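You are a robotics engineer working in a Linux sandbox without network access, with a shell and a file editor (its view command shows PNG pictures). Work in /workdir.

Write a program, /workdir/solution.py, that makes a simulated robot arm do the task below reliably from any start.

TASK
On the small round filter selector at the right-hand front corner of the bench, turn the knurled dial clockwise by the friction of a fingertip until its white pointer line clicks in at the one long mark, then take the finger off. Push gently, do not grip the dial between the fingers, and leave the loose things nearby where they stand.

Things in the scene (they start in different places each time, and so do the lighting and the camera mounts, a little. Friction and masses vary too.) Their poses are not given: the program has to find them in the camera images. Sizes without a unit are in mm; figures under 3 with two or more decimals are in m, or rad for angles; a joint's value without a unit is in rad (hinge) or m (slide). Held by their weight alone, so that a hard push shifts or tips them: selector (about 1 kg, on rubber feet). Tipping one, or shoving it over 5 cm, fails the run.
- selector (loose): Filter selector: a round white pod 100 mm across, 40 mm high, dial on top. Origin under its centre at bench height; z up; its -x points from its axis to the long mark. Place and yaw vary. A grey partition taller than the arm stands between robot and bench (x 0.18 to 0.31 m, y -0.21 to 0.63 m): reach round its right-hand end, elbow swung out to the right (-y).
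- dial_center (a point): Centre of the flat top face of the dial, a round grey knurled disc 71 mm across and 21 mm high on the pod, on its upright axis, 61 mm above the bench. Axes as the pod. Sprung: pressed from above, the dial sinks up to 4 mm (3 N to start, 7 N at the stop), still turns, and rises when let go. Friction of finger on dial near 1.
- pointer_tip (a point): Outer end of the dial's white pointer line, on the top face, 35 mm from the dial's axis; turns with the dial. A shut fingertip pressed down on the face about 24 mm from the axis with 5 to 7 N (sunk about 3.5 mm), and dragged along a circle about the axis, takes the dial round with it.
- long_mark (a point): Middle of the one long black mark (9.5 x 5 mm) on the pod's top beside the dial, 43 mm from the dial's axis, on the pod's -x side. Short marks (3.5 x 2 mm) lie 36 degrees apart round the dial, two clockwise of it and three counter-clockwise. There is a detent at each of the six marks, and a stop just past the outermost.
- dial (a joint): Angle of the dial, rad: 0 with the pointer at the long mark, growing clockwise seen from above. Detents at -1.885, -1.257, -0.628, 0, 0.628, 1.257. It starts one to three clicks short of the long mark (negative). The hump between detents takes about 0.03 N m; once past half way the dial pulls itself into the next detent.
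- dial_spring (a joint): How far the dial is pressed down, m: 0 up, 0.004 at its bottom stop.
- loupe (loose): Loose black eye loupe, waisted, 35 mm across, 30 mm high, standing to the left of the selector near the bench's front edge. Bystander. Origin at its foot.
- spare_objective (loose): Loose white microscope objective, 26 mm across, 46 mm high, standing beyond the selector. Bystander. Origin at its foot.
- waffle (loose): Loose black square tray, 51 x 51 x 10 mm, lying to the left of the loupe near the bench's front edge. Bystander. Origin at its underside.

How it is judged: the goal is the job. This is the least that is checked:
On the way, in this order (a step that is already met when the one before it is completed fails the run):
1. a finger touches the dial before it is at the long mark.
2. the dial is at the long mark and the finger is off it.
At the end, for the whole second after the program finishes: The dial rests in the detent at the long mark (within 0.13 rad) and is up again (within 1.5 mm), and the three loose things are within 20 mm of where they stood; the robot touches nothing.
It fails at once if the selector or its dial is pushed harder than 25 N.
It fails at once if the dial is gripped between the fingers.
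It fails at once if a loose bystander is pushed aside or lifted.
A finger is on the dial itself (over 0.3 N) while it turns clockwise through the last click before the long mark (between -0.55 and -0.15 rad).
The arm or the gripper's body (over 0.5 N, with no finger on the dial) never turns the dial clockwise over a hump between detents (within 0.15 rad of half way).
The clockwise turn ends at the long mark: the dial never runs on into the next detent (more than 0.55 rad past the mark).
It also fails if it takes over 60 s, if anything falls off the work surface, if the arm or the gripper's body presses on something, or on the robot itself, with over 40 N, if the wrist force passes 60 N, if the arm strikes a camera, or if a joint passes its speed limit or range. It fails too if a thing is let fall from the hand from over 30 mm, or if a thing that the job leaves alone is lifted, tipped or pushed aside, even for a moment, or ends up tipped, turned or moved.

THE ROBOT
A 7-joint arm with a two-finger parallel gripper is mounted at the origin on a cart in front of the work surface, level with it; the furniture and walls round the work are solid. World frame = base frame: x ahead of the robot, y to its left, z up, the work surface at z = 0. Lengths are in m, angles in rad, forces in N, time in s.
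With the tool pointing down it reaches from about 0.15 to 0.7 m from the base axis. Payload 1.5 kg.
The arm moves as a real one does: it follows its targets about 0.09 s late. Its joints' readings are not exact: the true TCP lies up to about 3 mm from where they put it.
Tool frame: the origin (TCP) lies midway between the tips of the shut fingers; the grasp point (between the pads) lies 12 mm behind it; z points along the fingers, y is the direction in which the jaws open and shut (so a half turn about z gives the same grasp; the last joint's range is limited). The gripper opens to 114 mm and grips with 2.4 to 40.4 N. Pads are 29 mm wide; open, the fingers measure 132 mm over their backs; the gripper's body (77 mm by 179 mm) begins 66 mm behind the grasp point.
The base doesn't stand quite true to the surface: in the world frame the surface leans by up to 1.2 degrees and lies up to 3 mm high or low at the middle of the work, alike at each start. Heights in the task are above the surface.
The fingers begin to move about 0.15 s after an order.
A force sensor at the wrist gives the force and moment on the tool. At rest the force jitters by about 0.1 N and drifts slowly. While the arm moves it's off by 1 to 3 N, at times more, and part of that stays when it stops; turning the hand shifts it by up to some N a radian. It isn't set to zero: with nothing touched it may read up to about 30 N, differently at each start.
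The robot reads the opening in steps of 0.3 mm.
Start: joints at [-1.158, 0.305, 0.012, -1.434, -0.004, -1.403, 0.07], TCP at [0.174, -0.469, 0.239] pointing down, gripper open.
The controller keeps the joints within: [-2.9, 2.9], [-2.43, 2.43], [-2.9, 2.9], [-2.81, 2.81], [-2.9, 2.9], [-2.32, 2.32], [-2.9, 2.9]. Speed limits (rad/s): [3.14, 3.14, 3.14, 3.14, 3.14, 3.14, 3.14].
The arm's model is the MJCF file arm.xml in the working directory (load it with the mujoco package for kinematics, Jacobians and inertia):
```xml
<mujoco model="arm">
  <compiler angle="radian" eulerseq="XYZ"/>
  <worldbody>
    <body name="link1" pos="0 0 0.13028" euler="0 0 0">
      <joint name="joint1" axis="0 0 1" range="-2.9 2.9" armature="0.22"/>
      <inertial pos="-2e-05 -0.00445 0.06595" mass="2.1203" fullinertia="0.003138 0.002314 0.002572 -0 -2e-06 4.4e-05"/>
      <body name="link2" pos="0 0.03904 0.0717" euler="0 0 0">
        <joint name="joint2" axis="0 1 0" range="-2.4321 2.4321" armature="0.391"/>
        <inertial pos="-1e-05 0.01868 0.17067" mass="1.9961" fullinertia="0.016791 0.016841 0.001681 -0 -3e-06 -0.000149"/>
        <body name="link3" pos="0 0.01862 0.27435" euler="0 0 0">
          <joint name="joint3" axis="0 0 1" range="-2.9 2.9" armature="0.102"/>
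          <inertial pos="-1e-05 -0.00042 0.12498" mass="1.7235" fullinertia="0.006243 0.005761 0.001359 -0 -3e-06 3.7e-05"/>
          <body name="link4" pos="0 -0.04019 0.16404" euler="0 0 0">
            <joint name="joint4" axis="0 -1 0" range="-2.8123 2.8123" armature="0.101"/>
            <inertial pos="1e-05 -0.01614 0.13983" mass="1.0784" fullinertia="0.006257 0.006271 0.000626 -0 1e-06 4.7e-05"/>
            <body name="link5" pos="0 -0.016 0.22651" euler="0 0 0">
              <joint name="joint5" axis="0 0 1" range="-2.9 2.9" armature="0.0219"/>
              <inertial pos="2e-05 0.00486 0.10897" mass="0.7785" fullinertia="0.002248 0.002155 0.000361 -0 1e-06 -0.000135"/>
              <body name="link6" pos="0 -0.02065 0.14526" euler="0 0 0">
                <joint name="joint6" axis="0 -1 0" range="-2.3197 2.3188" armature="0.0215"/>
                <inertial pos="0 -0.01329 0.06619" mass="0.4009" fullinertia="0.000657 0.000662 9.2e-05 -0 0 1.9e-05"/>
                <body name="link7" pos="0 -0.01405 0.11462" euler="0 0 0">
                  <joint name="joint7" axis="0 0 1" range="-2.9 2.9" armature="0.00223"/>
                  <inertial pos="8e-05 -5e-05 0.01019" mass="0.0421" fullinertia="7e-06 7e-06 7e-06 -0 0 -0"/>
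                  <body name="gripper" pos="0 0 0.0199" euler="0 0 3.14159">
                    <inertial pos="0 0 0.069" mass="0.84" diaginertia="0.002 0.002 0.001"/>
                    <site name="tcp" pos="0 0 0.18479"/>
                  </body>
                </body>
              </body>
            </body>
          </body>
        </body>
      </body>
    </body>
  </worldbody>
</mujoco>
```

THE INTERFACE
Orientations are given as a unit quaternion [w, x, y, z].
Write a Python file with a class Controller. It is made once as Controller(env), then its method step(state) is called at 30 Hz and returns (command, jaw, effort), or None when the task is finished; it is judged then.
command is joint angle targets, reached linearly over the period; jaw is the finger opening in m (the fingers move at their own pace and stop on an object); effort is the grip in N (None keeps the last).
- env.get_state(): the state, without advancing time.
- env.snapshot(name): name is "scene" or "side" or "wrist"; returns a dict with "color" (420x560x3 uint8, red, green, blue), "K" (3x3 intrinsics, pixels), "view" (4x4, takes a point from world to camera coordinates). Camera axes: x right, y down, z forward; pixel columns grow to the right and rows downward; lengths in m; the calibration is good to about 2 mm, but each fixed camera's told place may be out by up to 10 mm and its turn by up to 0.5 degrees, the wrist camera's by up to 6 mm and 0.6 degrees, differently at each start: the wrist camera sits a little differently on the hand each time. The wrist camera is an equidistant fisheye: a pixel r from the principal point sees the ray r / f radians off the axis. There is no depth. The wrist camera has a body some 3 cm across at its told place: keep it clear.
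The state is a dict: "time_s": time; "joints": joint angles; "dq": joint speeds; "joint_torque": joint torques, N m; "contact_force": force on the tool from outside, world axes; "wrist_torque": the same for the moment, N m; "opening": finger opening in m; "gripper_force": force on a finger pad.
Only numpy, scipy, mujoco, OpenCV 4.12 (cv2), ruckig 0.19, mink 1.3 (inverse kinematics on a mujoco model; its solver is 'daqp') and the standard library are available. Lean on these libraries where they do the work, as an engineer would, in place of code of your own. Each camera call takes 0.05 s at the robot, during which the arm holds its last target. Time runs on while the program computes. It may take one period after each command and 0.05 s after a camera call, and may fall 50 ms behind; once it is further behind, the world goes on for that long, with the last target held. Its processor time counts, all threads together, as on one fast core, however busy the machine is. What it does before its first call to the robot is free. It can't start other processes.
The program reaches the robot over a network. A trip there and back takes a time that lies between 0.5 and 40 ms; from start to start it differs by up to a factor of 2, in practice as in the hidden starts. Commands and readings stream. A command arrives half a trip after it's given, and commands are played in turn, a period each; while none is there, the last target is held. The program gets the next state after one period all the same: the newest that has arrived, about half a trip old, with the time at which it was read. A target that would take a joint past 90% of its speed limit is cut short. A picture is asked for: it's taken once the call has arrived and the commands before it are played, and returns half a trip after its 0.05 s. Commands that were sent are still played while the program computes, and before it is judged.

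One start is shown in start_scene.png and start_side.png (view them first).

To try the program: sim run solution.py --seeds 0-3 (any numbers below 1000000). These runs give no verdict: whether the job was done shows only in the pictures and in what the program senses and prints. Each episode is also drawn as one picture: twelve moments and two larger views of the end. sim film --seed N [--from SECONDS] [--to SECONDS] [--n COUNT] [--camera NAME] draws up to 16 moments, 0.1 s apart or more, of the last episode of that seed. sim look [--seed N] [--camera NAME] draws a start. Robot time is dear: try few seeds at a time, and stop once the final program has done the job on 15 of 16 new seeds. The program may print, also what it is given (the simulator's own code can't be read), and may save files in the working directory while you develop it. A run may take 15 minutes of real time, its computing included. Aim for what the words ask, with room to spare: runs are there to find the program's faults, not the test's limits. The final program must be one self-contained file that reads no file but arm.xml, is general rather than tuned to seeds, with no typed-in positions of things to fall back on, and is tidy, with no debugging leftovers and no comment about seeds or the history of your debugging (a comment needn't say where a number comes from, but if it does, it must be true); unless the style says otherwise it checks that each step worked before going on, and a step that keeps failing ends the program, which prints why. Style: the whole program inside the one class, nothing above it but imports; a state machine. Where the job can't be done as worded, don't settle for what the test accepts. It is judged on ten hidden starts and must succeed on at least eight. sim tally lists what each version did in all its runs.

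View /workdir/start_scene.png

View /workdir/start_side.png

```bash
cd /workdir; ls -la; cat arm.xml | head -5; sim --help; nproc
```

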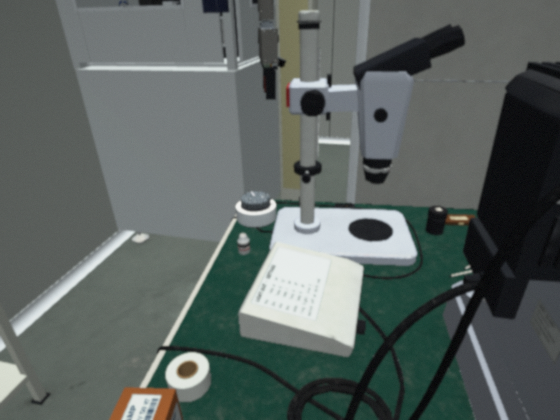

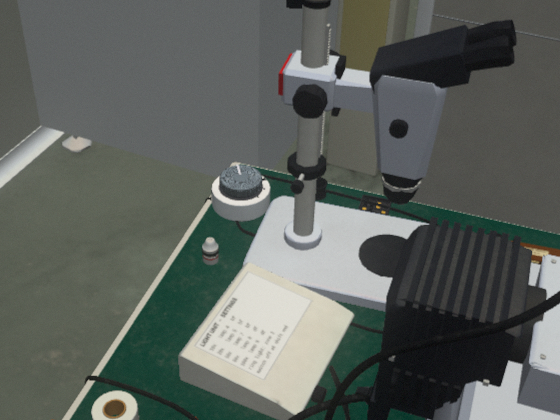

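```text
total 676
drwxr-xr-x  3 agent agent   4096 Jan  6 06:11 .
drwxr-xr-x 23 root  root    4096 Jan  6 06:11 ..
-rw-r--r--  1 agent agent   2403 Jan  1  1970 arm.xml
drwxr-xr-x  2 agent agent   4096 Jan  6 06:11 pics
-rw-r--r--  1 agent agent 319779 Jan  1  1970 start_scene.png
-rw-r--r--  1 agent agent 350015 Jan  1  1970 start_side.png
<mujoco model="arm">
  <compiler angle="radian" eulerseq="XYZ"/>
  <worldbody>
    <body name="link1" pos="0 0 0.13028" euler="0 0 0">
      <joint name="joint1" axis="0 0 1" range="-2.9 2.9" armature="0.22"/>
usage: sim [-h] {run,look,film,tally} ...

positional arguments:
  {run,look,film,tally}

options:
  -h, --help            show this help message and exit
4
```

```bash
cd /workdir; sim run --help; sim look --help; sim film --help; sim tally; ls pics; sim look --seed 1 --camera wrist
```

```text
usage: sim run [-h] [--seeds SEEDS] [--film] program

positional arguments:
  program

options:
  -h, --help     show this help message and exit
  --seeds SEEDS
  --film
usage: sim look [-h] [--seed SEED] [--camera CAMERA]

options:
  -h, --help       show this help message and exit
  --seed SEED
  --camera CAMERA
usage: sim film [-h] [--seed SEED] [--from START] [--to STOP] [--n N]
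                [--camera CAMERA]

options:
  -h, --help       show this help message and exit
  --seed SEED
  --from START
  --to STOP
  --n N
  --camera CAMERA
no runs yet
picture: /workdir/pics/look_1.png
```

View /workdir/pics/look_1.png

```bash
cd /workdir; mkdir -p dev; cat > dev/probe.py <<'E'
import numpy as np, cv2, pickle,time
class Controller:
    def __init__(s, env):
        s.env=env
    def step(s,st):
        d={n:s.env.snapshot(n) for n in ("scene","side","wrist")}
        d['st']=st
        np.set_printoptions(precision=4,suppress=True)
        print(st)
        for n in ("scene","side","wrist"): print(n,d[n]['K'],np.linalg.inv(d[n]['view']),d[n].keys())
        pickle.dump(d,open('/workdir/dev/p_%d.pkl'%int(time.time()*1000),'wb'))
        return None
E
sim run dev/probe.py --seeds 0-1; ls dev pics
```

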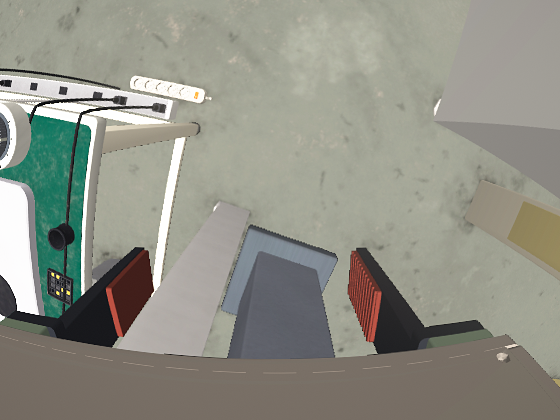

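```text
seed 0: ran (1.57 s)
  peaks (forces smoothed over 0.04 s; joint_speed as a share of its limit): {'wrist_N': 0.79, 'joint_speed': 0.01}
  printed:
    {'time_s': 0.0, 'joints': array([-1.1606,  0.3092,  0.0144, -1.4386,  0.0007, -1.4019,  0.0675]), 'dq': array([-0.0045, -0.0001, -0.0042, -0.0042,  0.014 ,  0.0138,  0.0031]), 'joint_torque': array([  0.2024, -15.2867,  -0.3678,   8.265 ,  -0.3226,  -0.2641,
             0.0221]), 'contact_force': array([  5.1846,  10.0969, -16.9207]), 'wrist_torque': array([ 0.3244, -0.0145,  0.089 ]), 'gripper_force': 0.0, 'opening': 0.114138}
    scene [[370.3493   0.     282.3231]
     [  0.     370.3493 211.14  ]
     [  0.       0.       1.    ]] [[-0.2244  0.4205 -0.8791  1.2936]
     [ 0.9744  0.0822 -0.2094 -0.1647]
     [-0.0158 -0.9036 -0.4282  0.4431]
     [ 0.      0.      0.      1.    ]] dict_keys(['color', 'K', 'view'])
    side [[811.7573   0.     264.8137]
     [  0.     811.7573 199.1349]
     [  0.       0.       1.    ]] [[-0.3901  0.5509 -0.7378  1.5155]
     [ 0.9208  0.2282 -0.3164  0.0696]
     [-0.0059 -0.8028 -0.5963  0.8571]
     [ 0.      0.      0.      1.    ]] dict_keys(['color', 'K', 'view'])
    wrist [[325.1923   0.     276.5737]
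     [  0.     325.1923 213.9541]
     [  0.       0.       1.    ]] [[-0.9367 -0.337  -0.0945  0.19  ]
     [-0.35    0.899   0.2631 -0.5447]
     [-0.0037  0.2795 -0.9601  0.3989]
     [ 0.      0.      0.      1.    ]] dict_keys(['color', 'K', 'view'])
seed 1: ran (1.57 s)
  peaks (forces smoothed over 0.04 s; joint_speed as a share of its limit): {'wrist_N': 0.79, 'joint_speed': 0.01}
  printed:
    {'time_s': 0.0, 'joints': array([-1.1606,  0.3093,  0.0144, -1.4386,  0.0007, -1.4019,  0.0674]), 'dq': array([-0.0043,  0.0004, -0.0014, -0.0029,  0.0142,  0.0126,  0.0036]), 'joint_torque': array([  0.2049, -15.2688,  -0.3592,   8.2863,  -0.3067,  -0.2573,
             0.0218]), 'contact_force': array([ 1.5401, -9.5314, -4.3607]), 'wrist_torque': array([ 0.025 , -0.011 ,  0.0182]), 'gripper_force': 0.0, 'opening': 0.114138}
    scene [[370.3493   0.     282.3231]
     [  0.     370.3493 211.14  ]
     [  0.       0.       1.    ]] [[-0.2364  0.4446 -0.864   1.3115]
     [ 0.9716  0.1107 -0.2089 -0.1451]
     [ 0.0027 -0.8889 -0.4582  0.4416]
     [ 0.      0.      0.      1.    ]] dict_keys(['color', 'K', 'view'])
    side [[811.7573   0.     264.8137]
     [  0.     811.7573 199.1349]
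     [  0.       0.       1.    ]] [[-0.3918  0.5606 -0.7296  1.5335]
     [ 0.92    0.2332 -0.3148  0.0742]
     [-0.0063 -0.7946 -0.6071  0.8806]
     [ 0.      0.      0.      1.    ]] dict_keys(['color', 'K', 'view'])
    wrist [[325.1923   0.     276.5737]
     [  0.     325.1923 213.9541]
     [  0.       0.       1.    ]] [[-0.9367 -0.337  -0.0945  0.19  ]
     [-0.35    0.899   0.2631 -0.5447]
     [-0.0037  0.2795 -0.9601  0.3989]
     [ 0.      0.      0.      1.    ]] dict_keys(['color', 'K', 'view'])
2 run
dev:
p_1799215957017.pkl
p_1799215958163.pkl
probe.py

pics:
look_1.png
```

```bash
cd /workdir; cat > dev/a.py <<'E'
import numpy as np, cv2, pickle,glob,mujoco
np.set_printoptions(precision=4,suppress=True)
m=mujoco.MjModel.from_xml_path('arm.xml');d=mujoco.MjData(m)
rows=[]
for f in sorted(glob.glob('dev/p_*.pkl')):
    p=pickle.load(open(f,'rb'))
    rows.append(np.hstack([p[n]['color'][...,::-1] for n in ('scene','side','wrist')]))
    d.qpos[:]=p['st']['joints'];mujoco.mj_kinematics(m,d)
    T=np.eye(4);T[:3,:3]=d.site_xmat[0].reshape(3,3);T[:3,3]=d.site_xpos[0]
    print(T);print(np.linalg.inv(T)@np.linalg.inv(p['wrist']['view']));print(d.xpos)
cv2.imwrite('pics/a.png',np.vstack(rows))
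def bp(s,u,v,z):
    C=np.linalg.inv(s['view']);r=C[:3,:3]@np.linalg.solve(s['K'],[u,v,1]);return C[:3,3]+r*(z-C[2,3])/r[2]
p=pickle.load(open(sorted(glob.glob('dev/p_*.pkl'))[0],'rb'))
print(bp(p['side'],241,179,.061),bp(p['scene'],256,197,.061), bp(p['side'],303,236,.03))
E
python3 dev/a.py; for s in 2 3 4 5 6 7; do sim look --seed $s --camera side; done; python3 -c "
import cv2,numpy as np
I=[cv2.imread(f'pics/look_{i}.png') for i in range(2,8)];print(I[0].shape)
cv2.imwrite('pics/b.png',np.vstack([np.hstack(I[:3]),np.hstack(I[3:])]))"
```

View /workdir/pics/a.png

View /workdir/pics/b.png

```text
[[ 0.3489 -0.9372  0.0013  0.1744]
 [-0.9371 -0.3488  0.0095 -0.4672]
 [-0.0084 -0.0045 -1.      0.2344]
 [ 0.      0.      0.      1.    ]]
[[ 0.0012 -0.9625 -0.2714  0.0767]
 [ 1.      0.001   0.0011  0.0118]
 [-0.0008 -0.2715  0.9625 -0.1653]
 [ 0.      0.      0.      1.    ]]
[[ 0.      0.      0.    ]
 [ 0.      0.      0.1303]
 [ 0.0358  0.0156  0.202 ]
 [ 0.0862 -0.0536  0.4633]
 [ 0.0695 -0.1159  0.6194]
 [ 0.1467 -0.3256  0.5794]
 [ 0.1868 -0.4644  0.5537]
 [ 0.1742 -0.4691  0.4391]
 [ 0.1742 -0.4689  0.4192]]
[[ 0.3488 -0.9372  0.0013  0.1744]
 [-0.9371 -0.3488  0.0095 -0.4672]
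 [-0.0084 -0.0045 -1.      0.2344]
 [ 0.      0.      0.      1.    ]]
[[ 0.0013 -0.9625 -0.2714  0.0767]
 [ 1.      0.001   0.0011  0.0118]
 [-0.0008 -0.2714  0.9625 -0.1652]
 [ 0.      0.      0.      1.    ]]
[[ 0.      0.      0.    ]
 [ 0.      0.      0.1303]
 [ 0.0358  0.0156  0.202 ]
 [ 0.0862 -0.0536  0.4633]
 [ 0.0695 -0.1159  0.6194]
 [ 0.1467 -0.3256  0.5794]
 [ 0.1868 -0.4644  0.5538]
 [ 0.1742 -0.4691  0.4391]
 [ 0.1742 -0.4689  0.4192]]
[ 0.5119 -0.4109  0.061 ] [ 0.5365 -0.3982  0.061 ] [ 0.5785 -0.2707  0.03  ]
picture: /workdir/pics/look_2.png
picture: /workdir/pics/look_3.png
picture: /workdir/pics/look_4.png
picture: /workdir/pics/look_5.png
picture: /workdir/pics/look_6.png
picture: /workdir/pics/look_7.png
(420, 560, 3)
```

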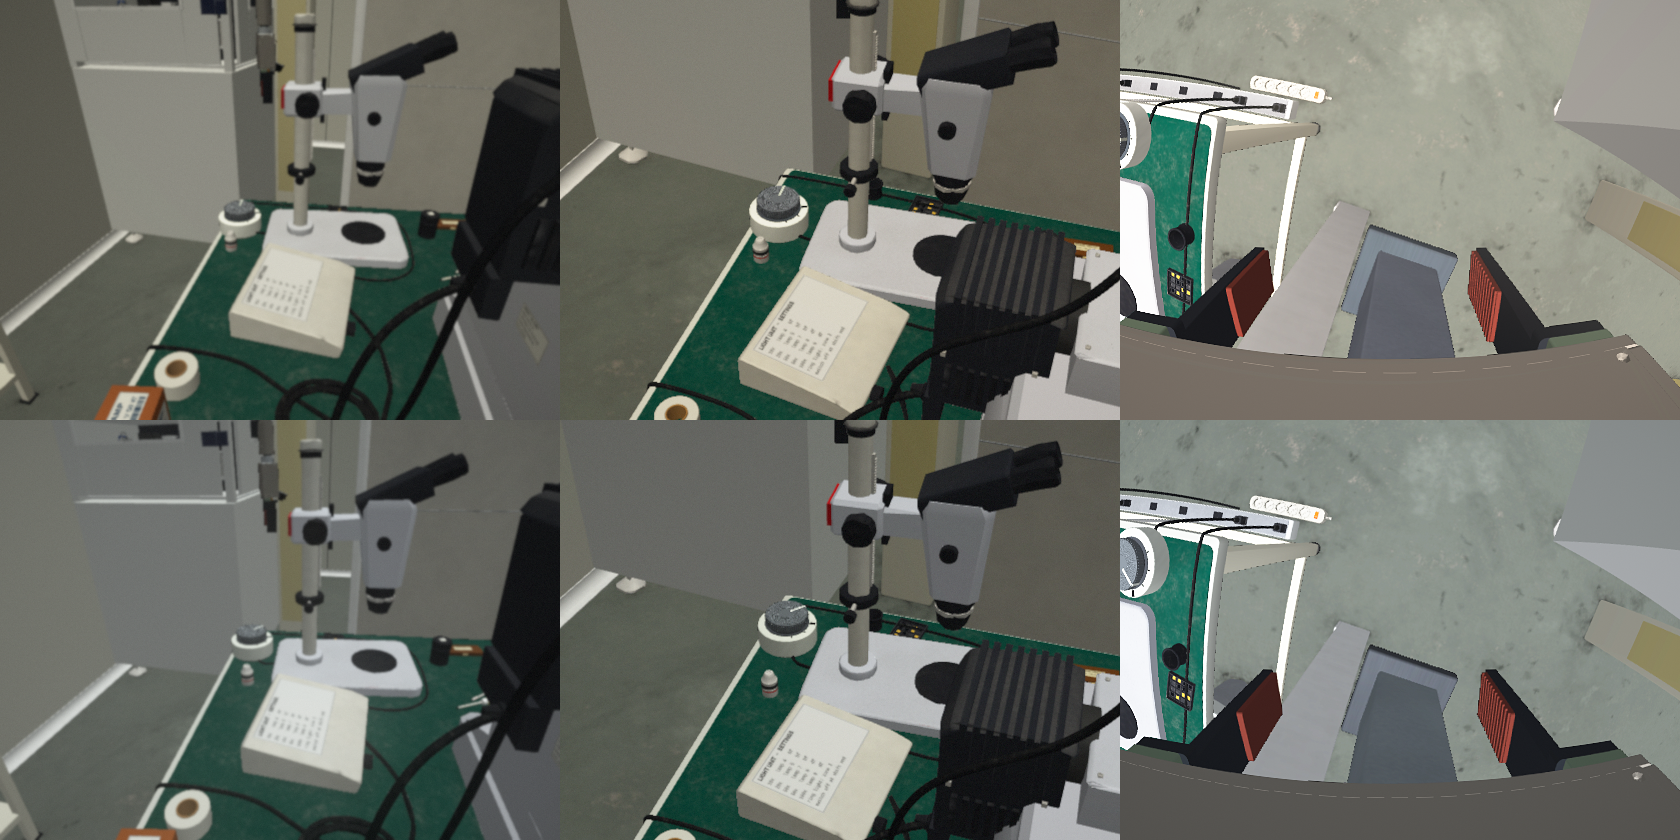

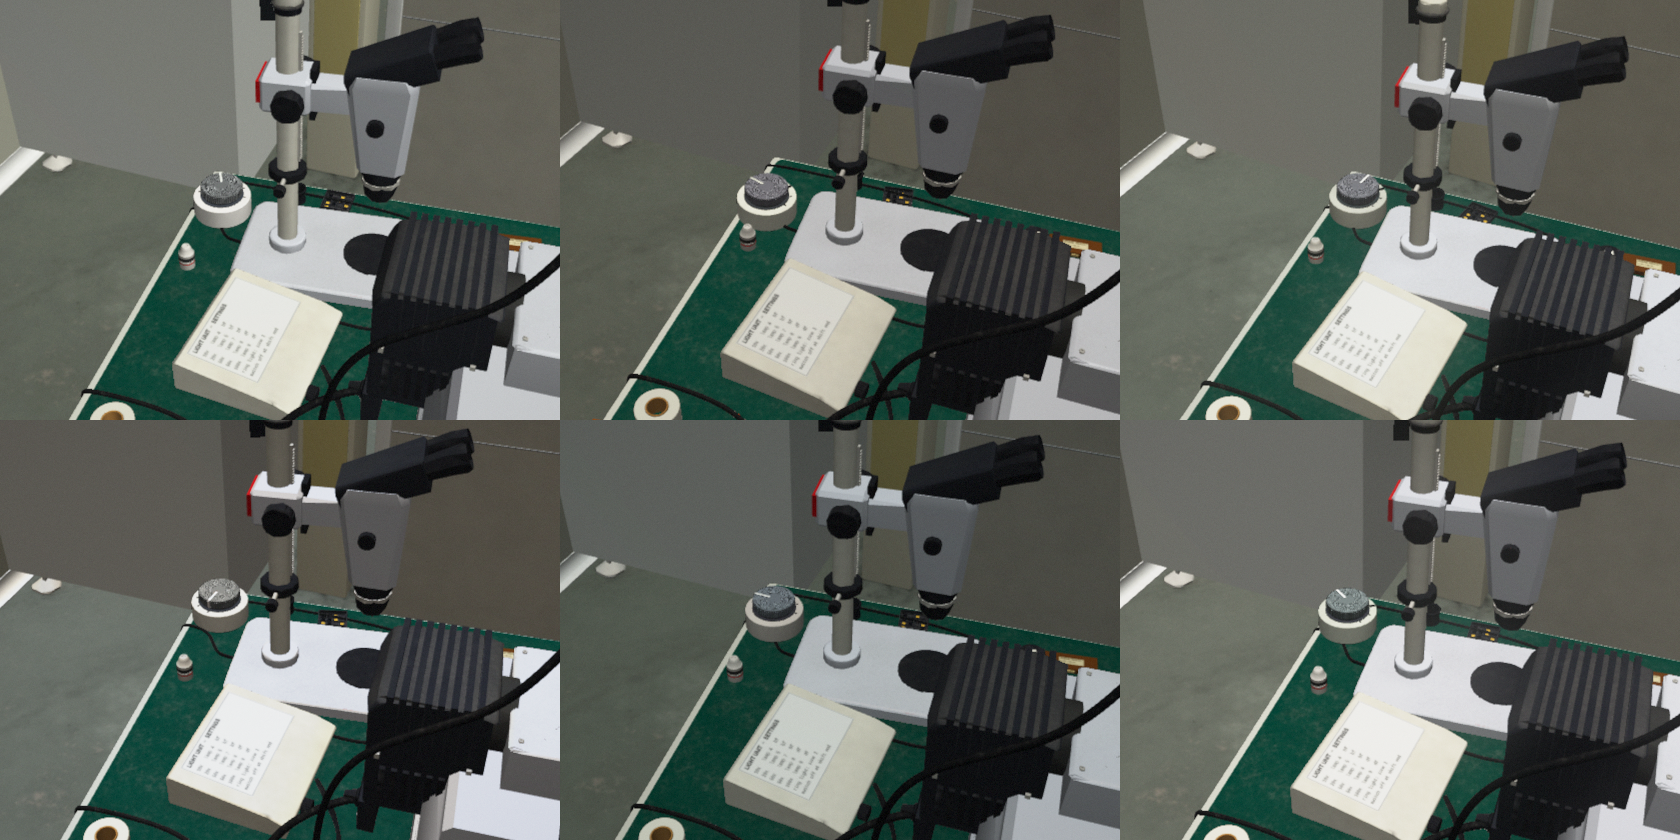

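```bash
cd /workdir; cat > dev/b.py <<'E'
import numpy as np, cv2, pickle,glob,mujoco
np.set_printoptions(precision=3,suppress=True)
p=pickle.load(open(sorted(glob.glob('dev/p_*.pkl'))[0],'rb'))
def ray(n,u,v):
    s=p[n];C=np.linalg.inv(s['view']);r=np.linalg.solve(s['K'],[u,v,1])
    if n=='wrist':
        t=np.hypot(*r[:2]);r=np.r_[r[:2]/t*np.sin(t),np.cos(t)]
    r=C[:3,:3]@r;return C[:3,3],r/np.linalg.norm(r)
def tri(*a):
    A=0;b=0
    for x in a:
        o,r=ray(*x);P=np.eye(3)-np.outer(r,r);A=A+P;b=b+P@o
    return np.linalg.solve(A,b)
def bp(n,u,v,z):
    o,r=ray(n,u,v);return o+r*(z-o[2])/r[2]
print('dial',tri(('scene',239,208),('side',218,198)),bp('side',218,198,.061),bp('scene',239,208,.061))
print('col',tri(('scene',300,228),('side',297,237)),bp('side',297,237,.03))
print('red',tri(('scene',283,91),('side',273,75)),tri(('scene',283,108),('side',271,100)))
print('knob',tri(('scene',307,104),('side',299,107)))
print('foot',tri(('scene',134,237),('side',72,155)))
for z in(-.7,-.8,-.9):
  print(z,'cab',bp('wrist',437,120,z),bp('wrist',468,0,z),bp('wrist',480,182,z),bp('wrist',466,220,z),bp('side',72,155,z),bp('scene',134,237,z),bp('scene',0,335,z),bp('scene',215,247,z),bp('wrist',218,203,z))
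print('bench',bp('wrist',105,115,0),bp('side',225,170,0),bp('side',100,400,0))
cv2.imwrite('pics/a.png',np.hstack([cv2.resize(p[n]['color'][:300,40:400,::-1],None,fx=2.5,fy=2.5,interpolation=cv2.INTER_CUBIC) for n in('scene','side')]))
E
python3 dev/b.py; sim film --seed 0 --n 2; sim look --seed 0 --camera xx
```

View /workdir/pics/a.png

```text
dial [ 0.532 -0.446  0.024] [ 0.576 -0.424  0.061] [ 0.602 -0.418  0.061]
col [ 0.557 -0.287  0.004] [ 0.585 -0.279  0.03 ]
red [ 0.588 -0.32   0.32 ] [ 0.609 -0.314  0.292]
knob [ 0.634 -0.263  0.306]
foot [-0.52  -1.608 -0.851]
-0.7 cab [-0.337 -0.778 -0.7  ] [-0.306 -1.3   -0.7  ] [-0.623 -0.648 -0.7  ] [-0.636 -0.486 -0.7  ] [-0.341 -1.46  -0.7  ] [-0.305 -1.438 -0.7  ] [ 0.505 -1.52  -0.7  ] [-0.319 -0.931 -0.7  ] [ 0.289 -0.209 -0.7  ]
-0.8 cab [-0.385 -0.799 -0.8  ] [-0.351 -1.369 -0.8  ] [-0.697 -0.657 -0.8  ] [-0.711 -0.48  -0.8  ] [-0.459 -1.557 -0.8  ] [-0.447 -1.551 -0.8  ] [ 0.435 -1.641 -0.8  ] [-0.462 -1.    -0.8  ] [ 0.298 -0.178 -0.8  ]
-0.9 cab [-0.433 -0.82  -0.9  ] [-0.396 -1.437 -0.9  ] [-0.77  -0.666 -0.9  ] [-0.786 -0.475 -0.9  ] [-0.578 -1.654 -0.9  ] [-0.588 -1.664 -0.9  ] [ 0.364 -1.761 -0.9  ] [-0.605 -1.068 -0.9  ] [ 0.307 -0.148 -0.9  ]
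bench [ 0.413 -0.484  0.   ] [ 0.421 -0.487 -0.   ] [ 0.972 -0.413  0.   ]
picture: /workdir/pics/part_0_0.png
refused: cameras: scene, side, wrist
```

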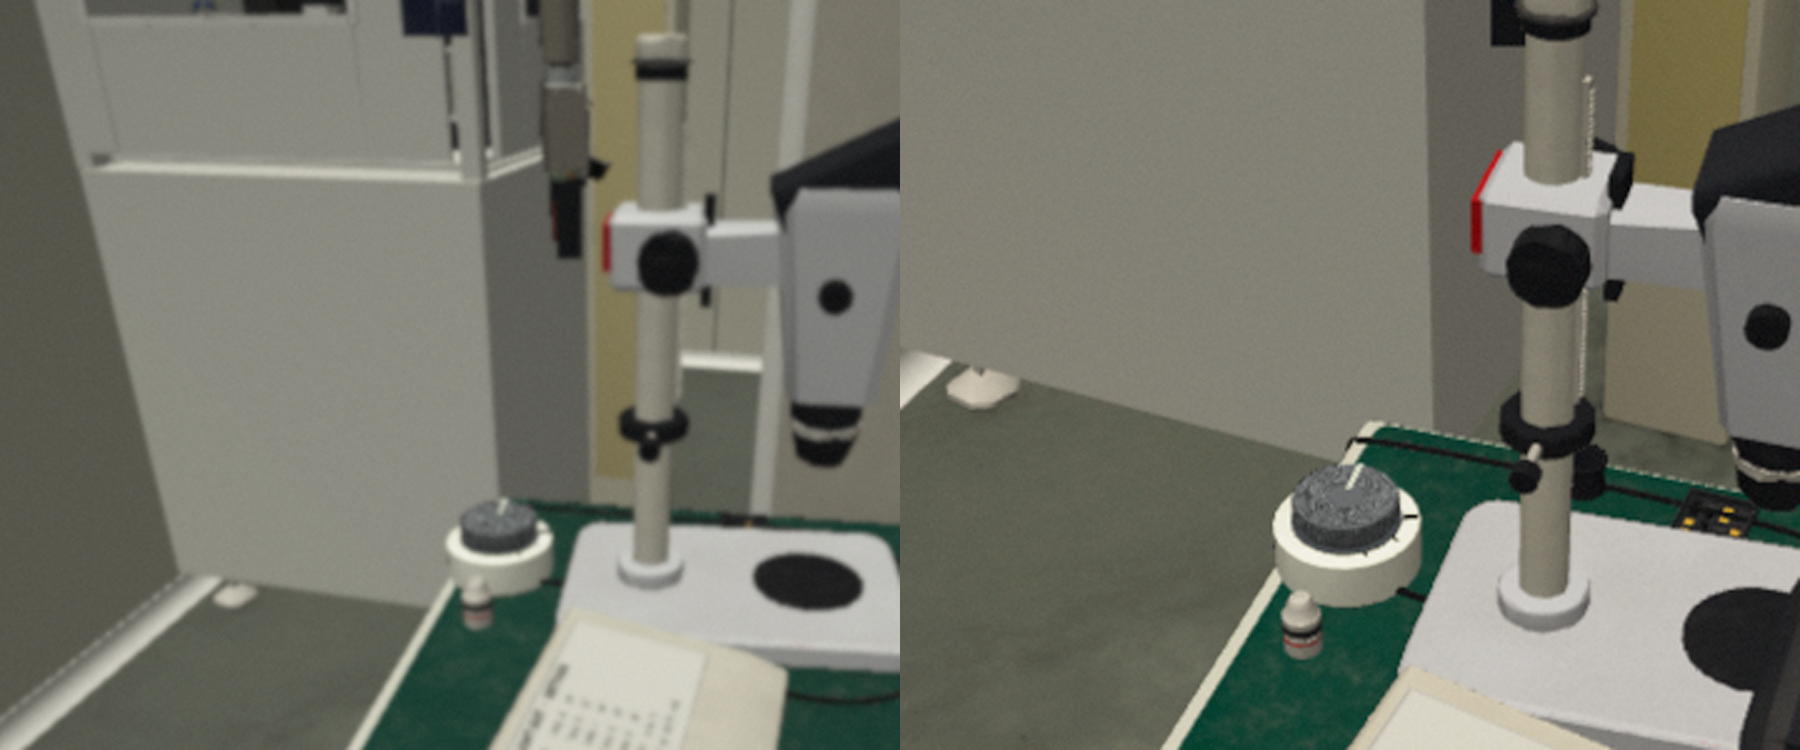

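View /workdir/pics/part_0_0.png

```bash
cd /workdir; cat > dev/c.py <<'E'
import numpy as np, mujoco
from scipy.optimize import minimize
from scipy.spatial.transform import Rotation as Ro
np.set_printoptions(precision=3,suppress=True,linewidth=150)
m=mujoco.MjModel.from_xml_path('arm.xml');d=mujoco.MjData(m)
q0=np.array([-1.158, 0.305, 0.012, -1.434, -0.004, -1.403, 0.07])
def fk(q):
    d.qpos[:]=q;mujoco.mj_kinematics(m,d);return d.site_xpos[0].copy(),d.site_xmat[0].reshape(3,3).copy()
def pts(q):
    fk(q);P=d.xpos[2:9];return np.vstack([np.linspace(P[i],P[i+1],25) for i in range(6)])
def clr(q):
    P=pts(q);dx=np.maximum(0,np.maximum(.18-P[:,0],P[:,0]-.31));dy=np.maximum(0,-.21-P[:,1]);return np.hypot(dx,dy)
print(clr(q0).min())
lim=[(-2.8,2.8),(-2.3,2.3),(-2.8,2.8),(-2.7,2.7),(-2.8,2.8),(-2.2,2.2),(-2.8,2.8)]
for p in ([.48,-.41,.06],[.54,-.39,.06],[.60,-.40,.06],[.58,-.42,.16]):
  for tilt,az in((0,0),(15,-90),(15,-135),(25,-90),(25,-120),(25,-150)):
    a=np.radians(az);u=np.array([np.cos(a),np.sin(a),0]);R=Ro.from_rotvec(np.cross([0,0,1],u)*np.radians(tilt)).as_matrix()@np.array([[0,-1,0],[-1,0,0],[0,0,-1.]])
    def eq(x):
        a,b=fk(x[:7]);return np.r_[a-p,.3*Ro.from_matrix(b@R.T).as_rotvec()]
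    r=minimize(lambda x:-x[7],np.r_[-1.2,1.1,1.2,-1,-1,-1.5,0,0],method='SLSQP',bounds=lim+[(0,1)],constraints=[dict(type='eq',fun=eq),dict(type='ineq',fun=lambda x:clr(x[:7])-x[7])])
    fk(r.x[:7]);print(p,tilt,az,r.success,r.x,d.xpos[4])
E
python3 dev/c.py
```

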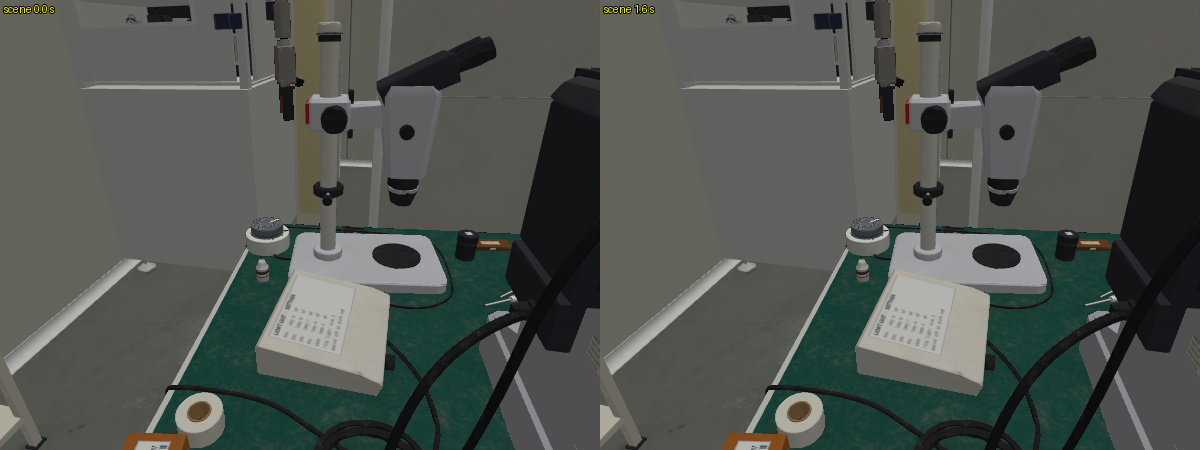

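```text
0.07095447030994864
[0.48, -0.41, 0.06] 0 0 True [-1.463  1.213  1.767 -1.513 -1.217 -1.775  1.693  0.101] [ 0.111 -0.415  0.319]
[0.48, -0.41, 0.06] 15 -90 True [-1.441  1.285  1.79  -1.277 -1.078 -1.872  1.55   0.096] [ 0.122 -0.419  0.288]
[0.48, -0.41, 0.06] 15 -135 True [-1.599  1.233  1.783 -1.525 -1.051 -1.599  1.592  0.132] [ 0.054 -0.428  0.31 ]
[0.48, -0.41, 0.06] 25 -90 True [-1.406  1.337  1.804 -1.098 -1.004 -1.962  1.467  0.087] [ 0.138 -0.419  0.266]
[0.48, -0.41, 0.06] 25 -120 True [-1.595  1.3    1.792 -1.377 -0.932 -1.659  1.486  0.131] [ 0.056 -0.434  0.282]
[0.48, -0.41, 0.06] 25 -150 True [-1.659  0.898  1.361 -1.621 -0.574 -1.057  1.276  0.141] [ 0.017 -0.37   0.444]
[0.54, -0.39, 0.06] 0 0 True [-1.31   1.237  1.75  -1.368 -1.271 -1.804  1.695  0.063] [ 0.173 -0.396  0.308]
[0.54, -0.39, 0.06] 15 -90 True [-1.29   1.295  1.775 -1.127 -1.126 -1.886  1.545  0.058] [ 0.183 -0.397  0.283]
[0.54, -0.39, 0.06] 15 -135 True [-1.456  1.262  1.783 -1.412 -1.111 -1.627  1.624  0.099] [ 0.115 -0.419  0.298]
[0.54, -0.39, 0.06] 25 -90 True [-1.251  1.343  1.801 -0.933 -1.062 -1.978  1.452  0.048] [ 0.201 -0.393  0.263]
[0.54, -0.39, 0.06] 25 -120 True [-1.458  1.308  1.779 -1.269 -0.97  -1.659  1.51   0.1  ] [ 0.114 -0.423  0.278]
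[0.54, -0.39, 0.06] 25 -150 True [-1.6    1.266  1.784 -1.571 -1.056 -1.387  1.609  0.132] [ 0.053 -0.432  0.296]
[0.6, -0.4, 0.06] 0 0 True [-1.141  1.285  1.757 -1.096 -1.392 -1.862  1.579  0.019] [ 0.239 -0.365  0.288]
[0.6, -0.4, 0.06] 15 -90 True [-1.082  1.328  1.806 -0.776 -1.29  -1.967  1.393  0.004] [ 0.263 -0.352  0.27 ]
[0.6, -0.4, 0.06] 15 -135 True [-1.293  1.288  1.765 -1.171 -1.18  -1.677  1.543  0.059] [ 0.182 -0.397  0.286]
[0.6, -0.4, 0.06] 25 -90 True [-0.939  1.363  1.976 -0.349 -1.464 -2.119  1.153  0.   ] [ 0.317 -0.309  0.256]
[0.6, -0.4, 0.06] 25 -120 True [-1.283  1.342  1.801 -1.005 -1.071 -1.739  1.435  0.056] [ 0.188 -0.399  0.263]
[0.6, -0.4, 0.06] 25 -150 True [-1.449  1.306  1.781 -1.37  -1.122 -1.447  1.564  0.098] [ 0.118 -0.422  0.279]
[0.58, -0.42, 0.16] 0 0 True [-1.123  1.092  1.658 -0.931 -1.221 -1.914  1.461  0.014] [ 0.231 -0.341  0.368]
[0.58, -0.42, 0.16] 15 -90 True [-0.982  1.16   1.69  -0.468 -1.211 -2.094  1.223  0.   ] [ 0.284 -0.313  0.341]
[0.58, -0.42, 0.16] 15 -135 True [-1.283  1.159  1.811 -1.009 -1.105 -1.821  1.47   0.055] [ 0.183 -0.381  0.342]
[0.58, -0.42, 0.16] 25 -90 False [-0.92   1.229  1.413 -0.256 -1.071 -2.2    0.653  0.   ] [ 0.299 -0.308  0.312]
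[0.58, -0.42, 0.16] 25 -120 True [-1.254  1.207  1.832 -0.817 -1.01  -1.896  1.378  0.048] [ 0.197 -0.381  0.322]
[0.58, -0.42, 0.16] 25 -150 True [-1.46   1.155  1.818 -1.23  -0.983 -1.567  1.498  0.1  ] [ 0.113 -0.407  0.343]
```

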